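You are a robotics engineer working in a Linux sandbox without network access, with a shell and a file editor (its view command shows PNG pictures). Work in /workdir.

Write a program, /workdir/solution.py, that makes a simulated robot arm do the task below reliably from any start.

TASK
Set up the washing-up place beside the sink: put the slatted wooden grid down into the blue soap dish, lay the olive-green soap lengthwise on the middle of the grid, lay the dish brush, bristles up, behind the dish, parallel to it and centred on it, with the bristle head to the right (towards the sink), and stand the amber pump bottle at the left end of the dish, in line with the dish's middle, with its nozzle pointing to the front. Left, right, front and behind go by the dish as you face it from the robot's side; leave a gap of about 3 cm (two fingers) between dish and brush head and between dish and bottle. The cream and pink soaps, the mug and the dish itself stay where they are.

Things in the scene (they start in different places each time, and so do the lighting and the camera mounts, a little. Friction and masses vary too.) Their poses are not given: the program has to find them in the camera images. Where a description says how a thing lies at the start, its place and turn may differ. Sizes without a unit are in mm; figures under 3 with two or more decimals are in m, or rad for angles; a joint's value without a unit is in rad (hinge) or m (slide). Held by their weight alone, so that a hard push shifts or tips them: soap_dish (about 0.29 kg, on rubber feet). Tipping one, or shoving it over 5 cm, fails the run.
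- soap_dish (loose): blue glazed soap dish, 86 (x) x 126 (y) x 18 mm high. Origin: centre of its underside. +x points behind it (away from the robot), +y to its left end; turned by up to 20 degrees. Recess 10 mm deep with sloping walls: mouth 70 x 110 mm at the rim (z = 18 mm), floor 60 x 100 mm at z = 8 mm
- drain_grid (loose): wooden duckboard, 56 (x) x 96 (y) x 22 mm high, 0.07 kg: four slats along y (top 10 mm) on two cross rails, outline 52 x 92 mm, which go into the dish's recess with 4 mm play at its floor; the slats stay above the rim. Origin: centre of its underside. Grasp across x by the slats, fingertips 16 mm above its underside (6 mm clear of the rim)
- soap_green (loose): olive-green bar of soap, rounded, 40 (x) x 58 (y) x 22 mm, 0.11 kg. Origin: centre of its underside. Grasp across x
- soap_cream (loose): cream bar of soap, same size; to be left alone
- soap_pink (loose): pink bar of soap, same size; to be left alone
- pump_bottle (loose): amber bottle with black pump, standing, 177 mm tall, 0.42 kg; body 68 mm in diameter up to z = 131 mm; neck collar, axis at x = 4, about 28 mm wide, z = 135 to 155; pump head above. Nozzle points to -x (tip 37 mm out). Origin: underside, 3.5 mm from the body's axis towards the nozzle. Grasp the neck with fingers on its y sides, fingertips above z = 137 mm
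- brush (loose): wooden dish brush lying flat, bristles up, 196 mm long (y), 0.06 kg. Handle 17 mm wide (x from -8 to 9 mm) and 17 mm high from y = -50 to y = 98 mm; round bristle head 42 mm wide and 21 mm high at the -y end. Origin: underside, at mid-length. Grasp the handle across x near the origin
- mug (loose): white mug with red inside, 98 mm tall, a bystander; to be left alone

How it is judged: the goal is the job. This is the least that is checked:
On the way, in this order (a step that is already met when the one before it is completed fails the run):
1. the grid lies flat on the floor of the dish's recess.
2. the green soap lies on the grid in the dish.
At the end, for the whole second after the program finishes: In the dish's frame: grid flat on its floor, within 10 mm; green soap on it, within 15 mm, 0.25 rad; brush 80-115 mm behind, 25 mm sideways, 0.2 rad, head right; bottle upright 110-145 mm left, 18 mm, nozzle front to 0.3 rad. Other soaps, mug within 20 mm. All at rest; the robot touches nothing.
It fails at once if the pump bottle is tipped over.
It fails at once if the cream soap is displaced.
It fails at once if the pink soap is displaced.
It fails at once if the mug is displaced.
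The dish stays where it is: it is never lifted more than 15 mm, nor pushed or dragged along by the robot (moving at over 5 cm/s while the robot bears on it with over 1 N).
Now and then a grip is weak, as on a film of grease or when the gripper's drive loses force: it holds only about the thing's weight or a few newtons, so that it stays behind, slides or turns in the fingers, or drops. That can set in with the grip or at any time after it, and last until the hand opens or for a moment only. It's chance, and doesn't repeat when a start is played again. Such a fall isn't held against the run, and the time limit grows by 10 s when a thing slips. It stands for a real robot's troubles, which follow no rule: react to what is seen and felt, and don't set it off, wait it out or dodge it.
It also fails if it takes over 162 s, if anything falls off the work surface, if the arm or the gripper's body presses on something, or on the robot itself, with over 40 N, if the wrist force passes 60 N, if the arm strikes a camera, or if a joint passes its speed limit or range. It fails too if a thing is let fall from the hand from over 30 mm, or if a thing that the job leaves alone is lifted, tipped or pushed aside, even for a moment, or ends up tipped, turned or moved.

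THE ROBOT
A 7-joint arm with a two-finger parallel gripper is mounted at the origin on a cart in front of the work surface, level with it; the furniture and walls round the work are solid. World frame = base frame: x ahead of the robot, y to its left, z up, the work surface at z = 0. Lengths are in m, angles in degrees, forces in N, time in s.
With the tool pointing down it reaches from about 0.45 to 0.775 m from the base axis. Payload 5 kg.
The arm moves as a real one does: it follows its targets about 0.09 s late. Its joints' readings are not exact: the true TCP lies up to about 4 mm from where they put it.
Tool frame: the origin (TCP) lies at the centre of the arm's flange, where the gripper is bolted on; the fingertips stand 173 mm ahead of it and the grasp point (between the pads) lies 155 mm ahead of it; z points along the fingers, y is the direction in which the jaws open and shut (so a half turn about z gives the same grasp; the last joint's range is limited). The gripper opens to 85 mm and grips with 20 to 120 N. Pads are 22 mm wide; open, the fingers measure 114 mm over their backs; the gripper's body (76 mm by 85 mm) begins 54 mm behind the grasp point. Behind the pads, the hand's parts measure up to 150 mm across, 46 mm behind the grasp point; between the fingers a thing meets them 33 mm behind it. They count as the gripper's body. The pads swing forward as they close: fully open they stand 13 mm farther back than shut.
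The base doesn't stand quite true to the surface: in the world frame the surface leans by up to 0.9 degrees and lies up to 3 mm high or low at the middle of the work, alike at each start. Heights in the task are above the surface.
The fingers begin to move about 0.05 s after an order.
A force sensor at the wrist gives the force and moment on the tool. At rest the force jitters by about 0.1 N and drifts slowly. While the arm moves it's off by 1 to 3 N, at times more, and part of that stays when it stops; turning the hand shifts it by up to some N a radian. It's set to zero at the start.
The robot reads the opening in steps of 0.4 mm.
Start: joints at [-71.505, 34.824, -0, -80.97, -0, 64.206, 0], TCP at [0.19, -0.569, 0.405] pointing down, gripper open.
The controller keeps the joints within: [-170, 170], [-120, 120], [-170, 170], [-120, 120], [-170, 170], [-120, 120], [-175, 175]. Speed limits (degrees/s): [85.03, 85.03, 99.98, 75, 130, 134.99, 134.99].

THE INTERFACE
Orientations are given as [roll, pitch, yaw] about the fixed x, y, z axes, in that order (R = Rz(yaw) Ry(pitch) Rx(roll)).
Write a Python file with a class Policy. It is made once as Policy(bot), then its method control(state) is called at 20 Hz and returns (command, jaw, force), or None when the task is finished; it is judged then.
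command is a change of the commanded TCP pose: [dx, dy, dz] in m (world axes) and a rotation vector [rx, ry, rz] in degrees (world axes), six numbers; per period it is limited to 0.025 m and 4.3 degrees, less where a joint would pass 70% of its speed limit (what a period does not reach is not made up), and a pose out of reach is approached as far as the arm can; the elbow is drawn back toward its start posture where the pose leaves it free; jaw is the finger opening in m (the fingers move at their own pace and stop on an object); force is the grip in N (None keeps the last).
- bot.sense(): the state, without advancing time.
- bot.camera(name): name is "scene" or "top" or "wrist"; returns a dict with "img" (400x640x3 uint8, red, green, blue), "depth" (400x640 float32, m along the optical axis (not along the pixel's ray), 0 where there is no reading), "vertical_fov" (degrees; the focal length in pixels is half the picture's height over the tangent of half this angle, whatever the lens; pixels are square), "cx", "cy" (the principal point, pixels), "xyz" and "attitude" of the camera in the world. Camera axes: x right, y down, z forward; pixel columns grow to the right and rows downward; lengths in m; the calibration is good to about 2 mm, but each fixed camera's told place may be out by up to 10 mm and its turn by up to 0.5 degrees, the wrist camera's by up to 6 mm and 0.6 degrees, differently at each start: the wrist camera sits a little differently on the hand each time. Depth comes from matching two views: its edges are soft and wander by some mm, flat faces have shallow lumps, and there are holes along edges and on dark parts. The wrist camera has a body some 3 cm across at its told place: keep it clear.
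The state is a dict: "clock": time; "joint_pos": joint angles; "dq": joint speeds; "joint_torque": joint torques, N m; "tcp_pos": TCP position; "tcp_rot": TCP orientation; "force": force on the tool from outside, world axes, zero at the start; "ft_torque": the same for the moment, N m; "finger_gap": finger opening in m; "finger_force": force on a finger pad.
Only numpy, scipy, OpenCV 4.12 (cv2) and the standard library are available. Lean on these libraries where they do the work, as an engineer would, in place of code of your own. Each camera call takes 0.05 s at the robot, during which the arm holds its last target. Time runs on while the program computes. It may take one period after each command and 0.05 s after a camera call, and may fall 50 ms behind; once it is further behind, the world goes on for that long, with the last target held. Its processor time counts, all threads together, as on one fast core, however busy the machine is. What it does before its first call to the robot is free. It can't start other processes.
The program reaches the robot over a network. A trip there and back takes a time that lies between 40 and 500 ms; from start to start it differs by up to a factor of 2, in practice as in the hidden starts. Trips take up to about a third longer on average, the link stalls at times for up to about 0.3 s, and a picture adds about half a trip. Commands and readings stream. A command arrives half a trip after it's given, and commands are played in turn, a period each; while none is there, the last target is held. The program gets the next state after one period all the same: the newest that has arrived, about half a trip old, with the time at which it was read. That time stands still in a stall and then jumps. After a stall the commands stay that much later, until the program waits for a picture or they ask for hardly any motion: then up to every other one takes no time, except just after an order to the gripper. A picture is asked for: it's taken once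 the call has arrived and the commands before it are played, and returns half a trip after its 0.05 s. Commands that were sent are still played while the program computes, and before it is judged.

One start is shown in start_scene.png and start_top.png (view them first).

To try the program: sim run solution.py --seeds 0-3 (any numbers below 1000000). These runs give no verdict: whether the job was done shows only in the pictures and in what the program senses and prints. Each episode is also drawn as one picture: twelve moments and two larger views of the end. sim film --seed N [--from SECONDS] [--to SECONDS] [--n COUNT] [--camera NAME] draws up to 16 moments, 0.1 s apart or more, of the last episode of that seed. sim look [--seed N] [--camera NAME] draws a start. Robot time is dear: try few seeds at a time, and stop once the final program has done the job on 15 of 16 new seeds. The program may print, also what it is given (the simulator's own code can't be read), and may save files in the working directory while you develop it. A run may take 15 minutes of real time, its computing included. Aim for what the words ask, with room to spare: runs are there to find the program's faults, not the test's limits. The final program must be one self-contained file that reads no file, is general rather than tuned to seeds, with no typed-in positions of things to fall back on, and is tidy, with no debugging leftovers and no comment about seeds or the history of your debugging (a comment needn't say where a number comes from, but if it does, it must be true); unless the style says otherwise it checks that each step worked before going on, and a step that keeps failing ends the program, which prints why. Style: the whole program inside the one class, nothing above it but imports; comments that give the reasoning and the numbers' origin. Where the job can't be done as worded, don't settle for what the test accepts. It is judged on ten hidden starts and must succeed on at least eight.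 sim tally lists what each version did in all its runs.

View /workdir/start_scene.png

View /workdir/start_top.png

```bash
cd /workdir; ls -la; sim --help; sim run --help; sim look --help; sim film --help; nproc; python3 -c "import matplotlib; print('mpl')"
```

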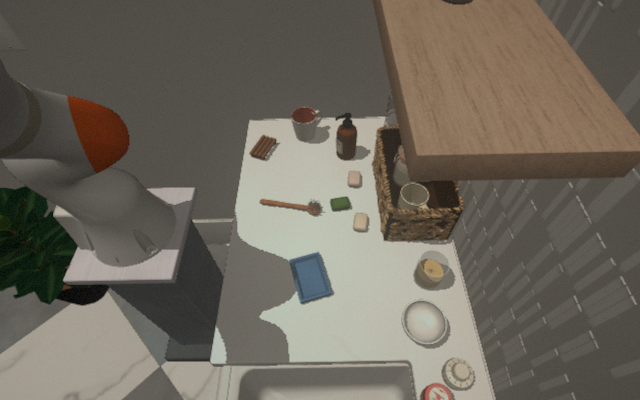

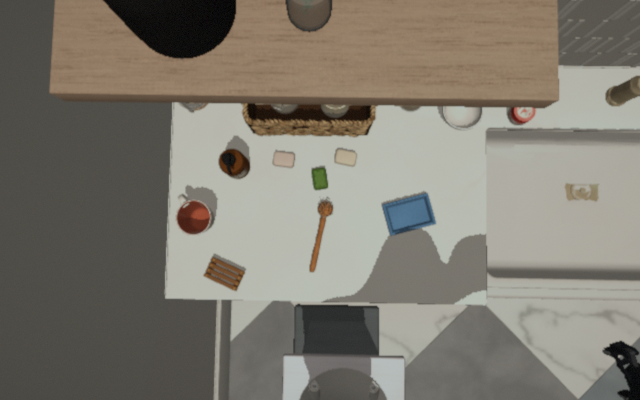

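```text
total 652
drwxr-xr-x  3 agent agent   4096 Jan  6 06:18 .
drwxr-xr-x 23 root  root    4096 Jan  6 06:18 ..
drwxr-xr-x  2 agent agent   4096 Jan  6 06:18 pics
-rw-r--r--  1 agent agent 367134 Jan  1  1970 start_scene.png
-rw-r--r--  1 agent agent 283905 Jan  1  1970 start_top.png
usage: sim [-h] {run,look,film,tally} ...

positional arguments:
  {run,look,film,tally}

options:
  -h, --help            show this help message and exit
usage: sim run [-h] [--seeds SEEDS] [--film] program

positional arguments:
  program

options:
  -h, --help     show this help message and exit
  --seeds SEEDS
  --film
usage: sim look [-h] [--seed SEED] [--camera CAMERA]

options:
  -h, --help       show this help message and exit
  --seed SEED
  --camera CAMERA
usage: sim film [-h] [--seed SEED] [--from START] [--to STOP] [--n N]
                [--camera CAMERA]

options:
  -h, --help       show this help message and exit
  --seed SEED
  --from START
  --to STOP
  --n N
  --camera CAMERA
4
Traceback (most recent call last):
  File "<string>", line 1, in <module>
    import matplotlib; print('mpl')
    ^^^^^^^^^^^^^^^^^
ModuleNotFoundError: No module named 'matplotlib'
```

```bash
cd /workdir; mkdir -p data; cat > cap.py <<'E'
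import numpy as np, pickle, time, os
class Policy:
    def __init__(s,bot):
        s.bot=bot
    def control(s,st):
        d={'st':st}
        for n in ('top','scene','wrist'):
            d[n]=s.bot.camera(n)
            print(n,{k:v for k,v in d[n].items() if k not in('img','depth')})
        print(st, s.bot.sense()['clock'])
        k=len(os.listdir('data'))
        pickle.dump(d,open('data/c%d.pkl'%k,'wb'))
        return None
E
sim run cap.py --seeds 0-1; ls data pics; for i in 2 3 4 5 6 7 8 9; do sim look --seed $i --camera top; done; sim tally
```

```text
seed 0: ran (1.77 s)
  peaks (forces smoothed over 0.04 s; joint_speed as a share of its limit): {'wrist_N': 0.03, 'joint_speed': 0.0}
  printed:
    top {'vertical_fov': 42.760285993759766, 'cx': 316.8399894364692, 'cy': 196.0120401126563, 'xyz': array([0.47130501, 0.10512921, 1.35183421]), 'attitude': array([-175.99331468,   -0.78453958,  -90.00957675])}
    scene {'vertical_fov': 58.29716126685959, 'cx': 322.9308494293017, 'cy': 195.16097630698158, 'xyz': array([ 0.55263693, -0.57320351,  0.92107785]), 'attitude': array([-144.20872746,    1.14443239,    0.31176204])}
    wrist {'vertical_fov': 53.58893744352764, 'cx': 317.8771525835073, 'cy': 198.66638789307746, 'xyz': array([ 0.21010058, -0.63869959,  0.37545764]), 'attitude': array([ 1.63579654e+02,  2.17983459e-02, -1.61436100e+02])}
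    {'clock': 0.0, 'joint_pos': array([-7.15053695e+01,  3.48242613e+01,  4.47315377e-04, -8.09702832e+01,
           -3.17716775e-06,  6.42050790e+01,  4.35517878e-04]), 'dq': array([-0.19445453, -0.08657104, -0.17239587, -0.0459781 ,  0.10028346,
            0.27173625,  0.02110765]), 'joint_torque': array([ 1.76435879e-01, -5.85974888e+01, -5.00601463e-01,  2.36397184e+01,
           -6.26636341e-01,  4.48948397e-02,  6.69533475e-03]), 'tcp_pos': array([ 0.19032995, -0.56900199,  0.40472299]), 'tcp_rot': array([-1.79999747e+02, -3.76462467e-04, -7.15054365e+01]), 'force': array([0., 0., 0.]), 'ft_torque': array([-0.00163569, -0.00105802, -0.00246033]), 'finger_force': 0.0, 'finger_gap': 0.085248} 0.4417
seed 1: ran (1.65 s)
  peaks (forces smoothed over 0.04 s; joint_speed as a share of its limit): {'wrist_N': 0.02, 'joint_speed': 0.0}
  printed:
    top {'vertical_fov': 42.760285993759766, 'cx': 316.8399894364692, 'cy': 196.0120401126563, 'xyz': array([0.4661409 , 0.09585387, 1.34428477]), 'attitude': array([-177.3653311 ,   -0.88655422,  -91.09824544])}
    scene {'vertical_fov': 58.29716126685959, 'cx': 322.9308494293017, 'cy': 195.16097630698158, 'xyz': array([ 0.57053963, -0.55366617,  0.91968872]), 'attitude': array([-1.44327347e+02, -8.92808608e-02, -3.17881634e-01])}
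    wrist {'vertical_fov': 53.58893744352764, 'cx': 317.8771525835073, 'cy': 198.66638789307746, 'xyz': array([ 0.21009133, -0.638702  ,  0.37546587]), 'attitude': array([ 1.63579656e+02,  2.17986989e-02, -1.61436111e+02])}
    {'clock': 0.0, 'joint_pos': array([-7.15050888e+01,  3.48245186e+01,  5.58744148e-05, -8.09705626e+01,
            7.61130552e-05,  6.42058214e+01, -1.19277642e-04]), 'dq': array([-0.16573231, -0.01362689,  0.20234127,  0.12394114,  0.12493881,
            0.1226455 ,  0.07737972]), 'joint_torque': array([ 1.77406336e-01, -5.85902677e+01, -4.97130009e-01,  2.36483143e+01,
           -6.20203861e-01,  4.76682547e-02,  6.58227147e-03]), 'tcp_pos': array([ 0.19032894, -0.56899927,  0.40471854]), 'tcp_rot': array([-1.79999900e+02,  9.02591798e-04, -7.15049568e+01]), 'force': array([0., 0., 0.]), 'ft_torque': array([ 0.00242788, -0.00555488,  0.00164347]), 'finger_force': 0.0, 'finger_gap': 0.085248} 0.3333
2 run
data:
c0.pkl
c1.pkl

pics:
picture: /workdir/pics/look_1.png
picture: /workdir/pics/look_2.png
picture: /workdir/pics/look_3.png
picture: /workdir/pics/look_4.png
picture: /workdir/pics/look_5.png
picture: /workdir/pics/look_6.png
picture: /workdir/pics/look_7.png
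picture: /workdir/pics/look_8.png
version 1, cap.py: 2 runs, on seeds 0-1; peak wrist force 0 N, highest fall 0 mm, largest shift of a thing to be left alone 0 mm
The program as it stands hasn't run.
```

```bash
cd /workdir; python3 -c "
import cv2,numpy as np
ims=[cv2.imread('pics/look_%d.png'%i) for i in range(1,9)]
print(ims[0].shape)
ims=[cv2.resize(i[70:330,140:520],None,fx=1.7,fy=1.7,interpolation=cv2.INTER_CUBIC) for i in ims]
cv2.imwrite('m.png',np.vstack([np.hstack(ims[i:i+2]) for i in range(0,8,2)]))
import pickle
d=pickle.load(open('data/c0.pkl','rb'))
rows=[]
for n in ('top','scene','wrist'):
    c=d[n];dep=c['depth'];v=dep[dep>0]
    print(n,np.percentile(v,[1,50,99]))
    from scipy.spatial.transform import Rotation as R
    f=200/np.tan(np.radians(c['vertical_fov']/2));u,w=np.meshgrid(np.arange(640),np.arange(400))
    P=np.dstack([(u-c['cx'])/f*dep,(w-c['cy'])/f*dep,dep])@R.from_euler('xyz',c['attitude'],degrees=True).as_matrix().T+c['xyz']
    z=cv2.applyColorMap(np.clip((P[...,2]+.02)/.08*255,0,255).astype('uint8'),cv2.COLORMAP_JET);z[dep==0]=0
    rows.append(np.hstack([c['img'][...,::-1],z]))
    if n=='top':
        for uv in [(300,60),(100,90),(500,90),(300,125),(300,290),(180,280),(470,280),(320,10)]: print(uv,P[uv[1],uv[0]])
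    if n=='scene':
        for uv in [(450,170),(450,150),(420,60),(400,235),(500,250),(560,250)]: print(uv,P[uv[1],uv[0]])
cv2.imwrite('d.png',np.vstack(rows))
"
```

View /workdir/m.png

View /workdir/d.png

```text
(400, 640, 3)
top [0.63928595 1.33209443 2.2398293 ]
(300, 60) [0.72274186 0.11974518 0.61782523]
(100, 90) [0.68189938 0.41758925 0.59996558]
(500, 90) [ 0.68127848 -0.17704408  0.60996005]
(300, 125) [0.74243907 0.13035217 0.06702593]
(300, 290) [0.31968933 0.13066879 0.00345671]
(180, 280) [ 0.34545191  0.44493187 -0.00265814]
(470, 280) [ 0.3451978  -0.31474408  0.00638161]
(320, 10) [0.7757973  0.09137168 0.6685013 ]
scene [0.40527163 0.96803153 1.88666248]
(450, 170) [ 0.55263693 -0.57320351  0.92107785]
(450, 150) [ 0.69148487 -0.28837915  0.61325837]
(420, 60) [ 0.67824829 -0.13206424  0.62630091]
(400, 235) [ 0.75295584 -0.06303524  0.01530613]
(500, 250) [ 0.93370838 -0.20001385  0.18797183]
(560, 250) [ 0.93551894 -0.295633    0.37488038]
wrist [0.08269777 1.18565857 1.53360586]
```

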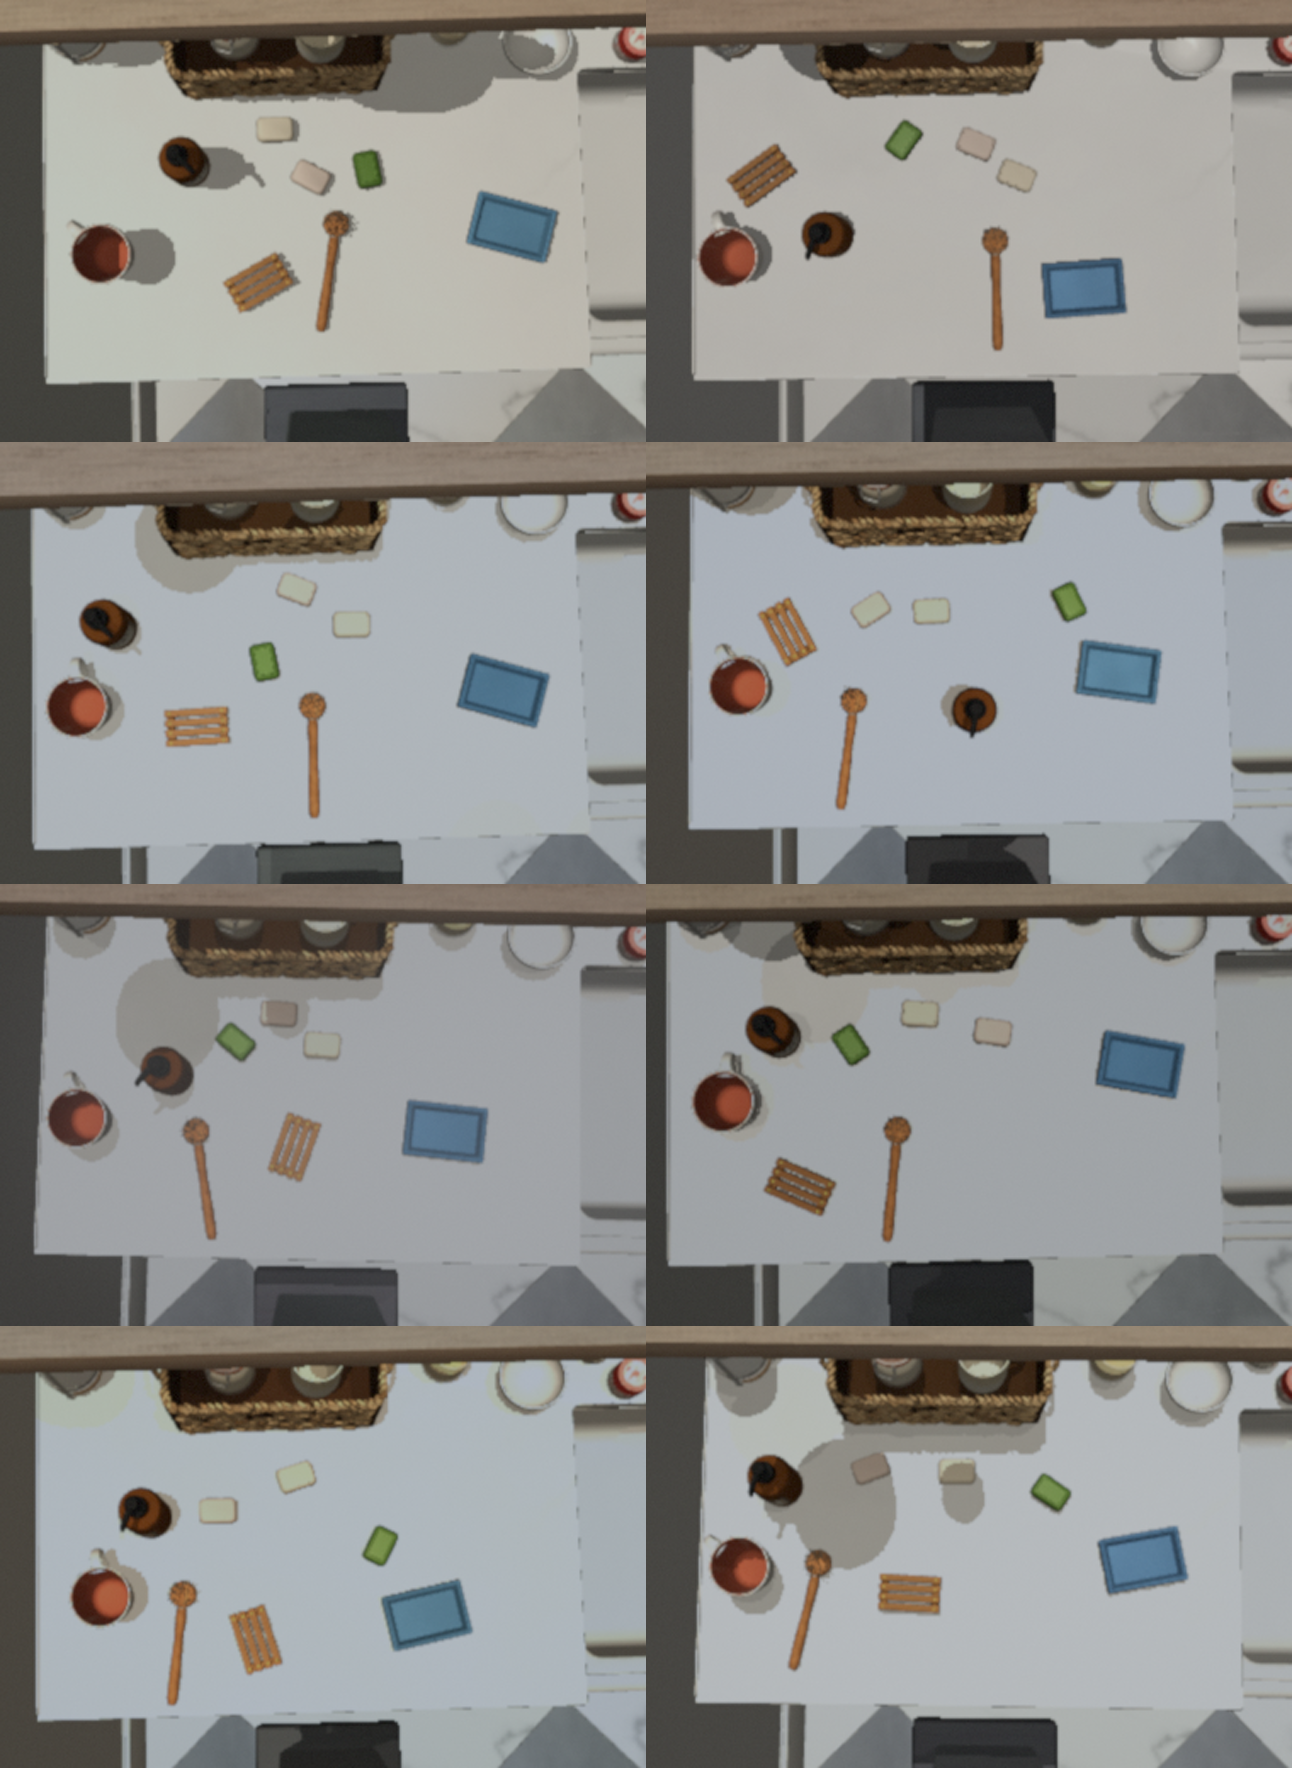

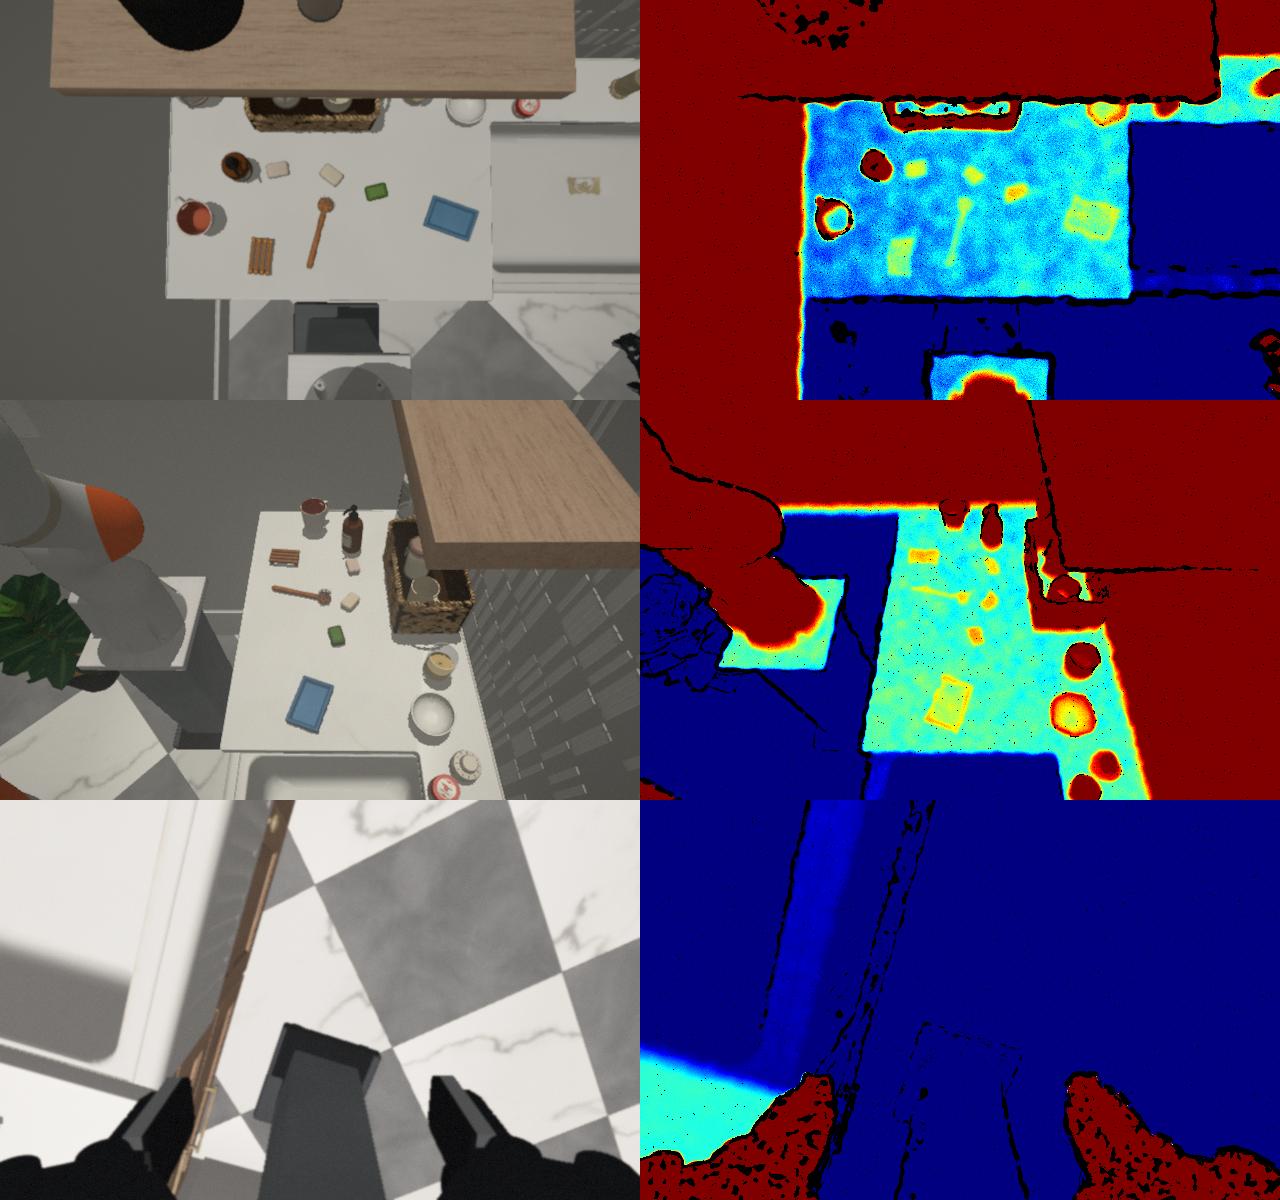

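```bash
cd /workdir; cat > util.py <<'E'
import cv2,numpy as np,pickle
from scipy.spatial.transform import Rotation as R
np.set_printoptions(precision=4,suppress=True,linewidth=150)
def cloud(c):
    dep=c['depth'];f=200/np.tan(np.radians(c['vertical_fov']/2));u,w=np.meshgrid(np.arange(640),np.arange(400))
    P=np.dstack([(u-c['cx'])/f*dep,(w-c['cy'])/f*dep,dep])@R.from_euler('xyz',c['attitude'],degrees=True).as_matrix().T+c['xyz']
    P[dep==0]=np.nan
    return P
def zimg(c,lo=-.01,hi=.04):
    P=cloud(c)
    z=cv2.applyColorMap(np.nan_to_num(np.clip((P[...,2]-lo)/(hi-lo)*255,0,255)).astype('uint8'),cv2.COLORMAP_JET);z[c['depth']==0]=0
    return z
E
python3 -c "
from util import *
d=pickle.load(open('data/c0.pkl','rb'))
P=cloud(d['top'])
for n,uv in dict(dish=(451,218),soap=(376,191),brush=(320,232),grid=(261,256),bottle=(236,166),mug=(194,217)).items(): print(n,np.nanmedian(P[uv[1]-2:uv[1]+3,uv[0]-2:uv[0]+3].reshape(-1,3),0))
im=np.zeros((900,1200,3),'uint8')
for k in (0,1):
  d=pickle.load(open('data/c%d.pkl'%k,'rb'))
  for n,col in (('top',(0,255,0)),('scene',(0,100,255))):
    Q=cloud(d[n]).reshape(-1,3);Q=Q[(Q[:,1]>-.35)&(Q[:,1]<.45)&(Q[:,0]>.4)&(Q[:,0]<1)&(Q[:,2]>-.05)&(Q[:,2]<.85)]
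    im[(850-Q[:,2]*1000).astype(int),((Q[:,0]-.4)*1000).astype(int)+600*k]=col
for x in range(0,1200,100): im[:,x]=90
for z in range(50,900,100): im[z]=90
cv2.imwrite('d.png',im)
"
```

View /workdir/d.png

```text
dish [ 0.5072 -0.2635  0.0206]
soap [ 0.5769 -0.0665  0.034 ]
brush [0.4708 0.0786 0.0123]
grid [0.4089 0.2312 0.022 ]
bottle [0.6257 0.2783 0.143 ]
mug [0.51   0.408  0.0096]
```

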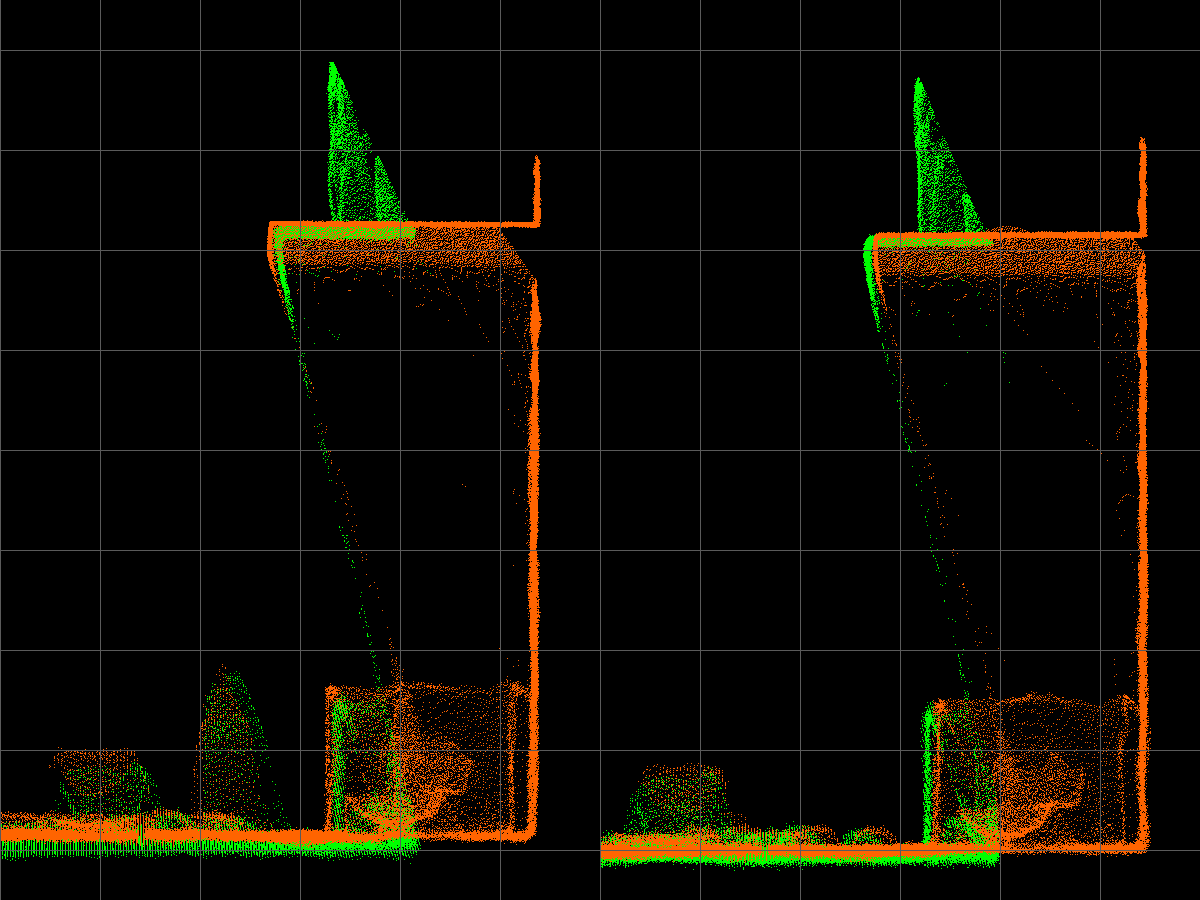

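```bash
cd /workdir; cat > probe.py <<'E'
import numpy as np, pickle
class Policy:
    def __init__(s,bot):
        s.bot=bot; s.g=None; s.jaw=.085; s.f=20; s.pics={}; s.log=[]
    def control(s,st):
        s.st=st
        if s.g is None:
            s.p=np.r_[st['tcp_pos'],st['tcp_rot'][2]]; s.g=s.run()
        try: d=next(s.g)
        except StopIteration:
            pickle.dump((s.pics,s.log),open('data/probe.pkl','wb')); return None
        s.p=s.p+d; s.log.append((s.p.copy(),st))
        return [d[0],d[1],d[2],0,0,d[3]],s.jaw,s.f
    def go(s,*t,v=.25):
        d=np.array(t)-s.p
        n=int(max(np.linalg.norm(d[:3])/v,abs(d[3])/70)*1.57*20)+4
        for k in np.diff(.5-.5*np.cos(np.linspace(0,np.pi,n+1))): yield d*k
    def wait(s,n):
        for _ in range(n): yield np.zeros(4)
    def pic(s,n):
        yield from s.wait(6)
        c=s.bot.camera('wrist'); c['st']=s.bot.sense(); c['cmd']=s.p.copy(); s.pics[n]=c
        print(n,s.p,c['st']['tcp_pos'],c['st']['tcp_rot'],c['st']['clock'],c['st']['finger_gap'],c['st']['force'])
    def run(s):
        yield from s.go(.42,-.36,.38,-30)
        yield from s.go(.507,-.263,.28,-15); yield from s.pic('dish0')
        yield from s.go(.507,-.263,.28,-105); yield from s.pic('dish1')
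        yield from s.go(.507,-.263,.28,75); yield from s.pic('dish2')
        yield from s.go(.577,-.066,.26,100); yield from s.pic('soap')
        yield from s.go(.47,.078,.30,-10); yield from s.pic('brush')
        yield from s.go(.409,.231,.26,0); yield from s.pic('grid')
        yield from s.go(.45,.24,.34,10)
        yield from s.go(.57,.268,.34,20); yield from s.pic('bottle')
        yield from s.go(.60,.278,.34,30); yield from s.pic('bottle2')
        yield from s.go(.48,.2,.34,0)
        yield from s.go(.45,-.08,.26,0); yield from s.pic('g85')
        for g in (.056,.03,0):
            s.jaw=g; yield from s.wait(12); yield from s.pic('g%d'%(g*1000))
        yield from s.go(.45,-.08,.185,0); yield from s.pic('low')
        f0=s.st['force'][2]
        while s.st['force'][2]-f0<4 and s.p[2]>.16: yield np.array([0,0,-.0001,0])
        yield from s.wait(10)
        yield from s.go(.45,-.08,.2,0)
        s.jaw=.085
        yield from s.wait(20)
E
sim run probe.py --seeds 0; python3 -c "
from util import *
pics,log=pickle.load(open('data/probe.pkl','rb'))
for p,st in log[-110:-30:2]: print(p,round(st['clock'],2),st['tcp_pos'],st['force'],st['finger_gap'])
k=list(pics)
for j,ks in enumerate((k[:4],k[4:8])):
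  cv2.imwrite('d%d.png'%j,np.vstack([np.hstack([pics[n]['img'][...,::-1],zimg(pics[n],*((.1,.19) if 'bott' in n else (-.01,.03)))]) for n in ks]))
cv2.imwrite('d2.png',np.vstack([np.hstack([pics[n]['img'][...,::-1],zimg(pics[n],.07,.13)]) for n in k[8:12]]))
"
```

View /workdir/d0.png

View /workdir/d1.png

View /workdir/d2.png

```text
seed 0: ran (35.43 s)
  peaks (forces smoothed over 0.04 s; joint_speed as a share of its limit): {'wrist_N': 32.27, 'joint_speed': 0.56}
  printed:
    dish0 [  0.507  -0.263   0.28  -15.   ] [ 0.50699989 -0.26298537  0.27999228] [-1.79999649e+02  1.37966096e-03 -1.49989274e+01] 3.8 0.08486400000000001 [-1.4328308  -0.18605439 -0.01921073]
    dish1 [   0.507   -0.263    0.28  -105.   ] [ 0.50699047 -0.26300912  0.27999748] [ 1.79999416e+02 -1.76388348e-04 -1.04999695e+02] 6.4583 0.08486400000000001 [ 0.6083875  -0.20794765 -0.20252814]
    dish2 [ 0.507 -0.263  0.28  75.   ] [ 0.5070071  -0.26297789  0.2800014 ] [-1.79999909e+02  4.69117861e-04  7.50007260e+01] 11.1417 0.08486400000000001 [-1.35213247 -2.1668714   0.1888837 ]
    soap [ 5.77e-01 -6.60e-02  2.60e-01  1.00e+02] [ 0.57699873 -0.06598572  0.26000009] [-1.79999868e+02  2.91804082e-04  9.99994589e+01] 13.1 0.08486400000000001 [-0.54435448 -2.30697089 -0.11904471]
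    brush [  0.47    0.078   0.3   -10.   ] [0.46999643 0.07799424 0.29999702] [ 1.79999598e+02  1.28869276e-03 -9.99943639e+00] 16.2083 0.08486400000000001 [-1.41159119 -0.31332612 -0.13028568]
    grid [4.09000000e-01 2.31000000e-01 2.60000000e-01 1.85962357e-15] [0.40899954 0.23100102 0.25999904] [1.79999931e+02 2.84634612e-04 7.82448617e-04] 17.9083 0.08486400000000001 [-1.61219723 -0.55050443 -0.24334162]
    bottle [ 0.57   0.268  0.34  20.   ] [0.57000461 0.2679802  0.33999151] [1.79998072e+02 6.73512118e-04 1.99977758e+01] 20.0583 0.08486400000000001 [-1.52546383 -1.05397853 -0.02637243]
    bottle2 [ 0.6    0.278  0.34  30.   ] [0.59999877 0.27800156 0.33999545] [1.79999992e+02 5.44985992e-04 2.99996429e+01] 20.9083 0.08486400000000001 [-1.53396586 -1.08116276 -0.02961167]
    g85 [ 4.50000000e-01 -8.00000000e-02  2.60000000e-01 -1.97215226e-31] [ 0.44999579 -0.08000444  0.25999537] [ 1.79999913e+02  6.27226444e-04 -4.92087977e-04] 24.5 0.08486400000000001 [-1.2679313  -0.63466648  0.07026444]
    g56 [ 4.50000000e-01 -8.00000000e-02  2.60000000e-01 -1.97215226e-31] [ 0.44999466 -0.08000012  0.25999932] [-1.79999869e+02  4.89238368e-04  3.02519735e-04] 25.6 0.056064 [-1.31744429 -0.62366784  0.09392836]
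    g30 [ 4.50000000e-01 -8.00000000e-02  2.60000000e-01 -1.97215226e-31] [ 0.44999441 -0.08000071  0.25999683] [ 1.79999726e+02  5.72934523e-04 -1.15663101e-04] 26.6417 0.029952 [-1.2520073  -0.61465446  0.04313212]
    g0 [ 4.50000000e-01 -8.00000000e-02  2.60000000e-01 -1.97215226e-31] [ 0.44999605 -0.07999472  0.25999581] [-1.79999779e+02  1.10223478e-03  4.04545677e-04] 27.6917 0.0 [-1.22156478 -0.55666635  0.05050533]
    low [ 4.50000000e-01 -8.00000000e-02  1.85000000e-01  1.09476443e-47] [ 0.44999619 -0.08001521  0.1850003 ] [ 1.79998619e+02  4.95695634e-04 -6.08043262e-04] 28.9417 0.0 [-1.21474078 -0.45486526  0.10638628]
seed 0 drawn, picture: /workdir/pics/film_3_0.png
1 run
[ 0.45   -0.08    0.1861 -0.    ] 28.25 [ 0.4501 -0.08    0.2087] [-1.8689 -0.796  -1.1755] 0.0
[ 0.45  -0.08   0.185  0.   ] 28.35 [ 0.45   -0.08    0.1945] [-1.4427 -0.1835 -1.5839] 0.0
[ 0.45  -0.08   0.185  0.   ] 28.42 [ 0.4499 -0.08    0.1884] [-2.0895 -0.6477 -1.1308] 0.0
[ 0.45  -0.08   0.185  0.   ] 28.42 [ 0.4499 -0.08    0.1884] [-2.0895 -0.6477 -1.1308] 0.0
[ 0.45   -0.08    0.1849  0.    ] 28.42 [ 0.4499 -0.08    0.1884] [-2.0895 -0.6477 -1.1308] 0.0
[ 0.45   -0.08    0.1847  0.    ] 29.02 [ 0.45  -0.08   0.185] [-1.3362 -0.4514  0.0395] 0.0
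[ 0.45   -0.08    0.1845  0.    ] 29.13 [ 0.45   -0.08    0.1849] [-1.2972 -0.5349  0.1495] 0.0
[ 0.45   -0.08    0.1843  0.    ] 29.24 [ 0.45   -0.08    0.1847] [-1.3507 -0.6437 -0.0018] 0.0
[ 0.45   -0.08    0.1841  0.    ] 29.33 [ 0.45   -0.08    0.1845] [-1.3098 -0.617   0.074 ] 0.0
[ 0.45   -0.08    0.1839  0.    ] 29.44 [ 0.45   -0.08    0.1843] [-1.3604 -0.5516 -0.0434] 0.0
[ 0.45   -0.08    0.1837  0.    ] 29.52 [ 0.45   -0.08    0.1841] [-1.3695 -0.4023 -0.1629] 0.0
[ 0.45   -0.08    0.1835  0.    ] 29.64 [ 0.45   -0.08    0.1839] [-1.3136 -0.4682 -0.1418] 0.0
[ 0.45   -0.08    0.1833  0.    ] 29.74 [ 0.45   -0.08    0.1837] [-1.2004 -0.4209  0.0507] 0.0
[ 0.45   -0.08    0.1831  0.    ] 29.84 [ 0.45   -0.08    0.1835] [-1.3178 -0.5528 -0.0234] 0.0
[ 0.45   -0.08    0.1829  0.    ] 29.94 [ 0.45   -0.08    0.1833] [-1.3179 -0.3748 -0.0755] 0.0
[ 0.45   -0.08    0.1827  0.    ] 30.04 [ 0.45   -0.08    0.1831] [-1.3953 -0.5683  0.0136] 0.0
[ 0.45   -0.08    0.1825  0.    ] 30.14 [ 0.45   -0.08    0.1829] [-1.3869 -0.481   0.1779] 0.0
[ 0.45   -0.08    0.1823  0.    ] 30.15 [ 0.45   -0.08    0.1829] [-1.4404 -0.5813  0.0713] 0.0
[ 0.45   -0.08    0.1821  0.    ] 30.34 [ 0.45   -0.08    0.1826] [-1.285  -0.4495  0.1304] 0.0
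[ 0.45   -0.08    0.1819  0.    ] 30.43 [ 0.45   -0.08    0.1826] [-1.3152 -0.6459  0.173 ] 0.0
[ 0.45   -0.08    0.1817  0.    ] 30.54 [ 0.45   -0.08    0.1823] [-1.2702 -0.5568  0.1035] 0.0
[ 0.45   -0.08    0.1815  0.    ] 30.63 [ 0.45   -0.08    0.1821] [-1.4336 -0.6437 -0.0082] 0.0
[ 0.45   -0.08    0.1813  0.    ] 30.74 [ 0.45   -0.08    0.1818] [-1.46   -0.3519  0.1277] 0.0
[ 0.45   -0.08    0.1811  0.    ] 30.82 [ 0.45   -0.08    0.1816] [-1.2762 -0.4878  0.1386] 0.0
[ 0.45   -0.08    0.1809  0.    ] 30.93 [ 0.45   -0.08    0.1813] [-1.3313 -0.5503  0.198 ] 0.0
[ 0.45   -0.08    0.1807  0.    ] 31.04 [ 0.45   -0.08    0.1811] [-1.33   -0.5604  0.092 ] 0.0
[ 0.45   -0.08    0.1805  0.    ] 31.14 [ 0.45   -0.08    0.1809] [-1.3445 -0.4473  0.2485] 0.0
[ 0.45   -0.08    0.1803  0.    ] 31.23 [ 0.45   -0.08    0.1807] [-1.1377 -0.3438  0.185 ] 0.0
[ 0.45   -0.08    0.1801  0.    ] 31.34 [ 0.45   -0.08    0.1805] [-1.3691 -0.5601  0.2575] 0.0
[ 0.45   -0.08    0.1799  0.    ] 31.43 [ 0.45   -0.08    0.1803] [-1.2944 -0.6765  0.1252] 0.0
[ 0.45   -0.08    0.1797  0.    ] 31.54 [ 0.45   -0.08    0.1801] [-1.2919 -0.4971  0.3263] 0.0
[ 0.45   -0.08    0.1795  0.    ] 31.63 [ 0.45   -0.08    0.1799] [-1.3057 -0.4964  0.1647] 0.0
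[ 0.45   -0.08    0.1793  0.    ] 31.73 [ 0.45   -0.08    0.1797] [-1.2347 -0.3977  0.3471] 0.0
[ 0.45   -0.08    0.1791  0.    ] 31.82 [ 0.45   -0.08    0.1796] [-1.1912 -0.4881  0.2824] 0.0
[ 0.45   -0.08    0.1789  0.    ] 31.82 [ 0.45   -0.08    0.1796] [-1.1912 -0.4881  0.2824] 0.0
[ 0.45   -0.08    0.1787  0.    ] 32.04 [ 0.45   -0.08    0.1792] [-1.197  -0.4325  0.0858] 0.0
[ 0.45   -0.08    0.1785  0.    ] 32.13 [ 0.45   -0.08    0.1791] [-1.3074 -0.4561  0.2993] 0.0
[ 0.45   -0.08    0.1784  0.    ] 32.23 [ 0.45  -0.08   0.179] [-2.4015 -0.0813  7.3085] -0.0
[ 0.45   -0.08    0.1784  0.    ] 32.34 [ 0.4501 -0.08    0.1788] [-6.1173  0.4998 25.9783] 0.0
[ 0.45   -0.08    0.1784  0.    ] 32.44 [ 0.4501 -0.08    0.1788] [-7.638   0.7984 31.9235] 0.0
```

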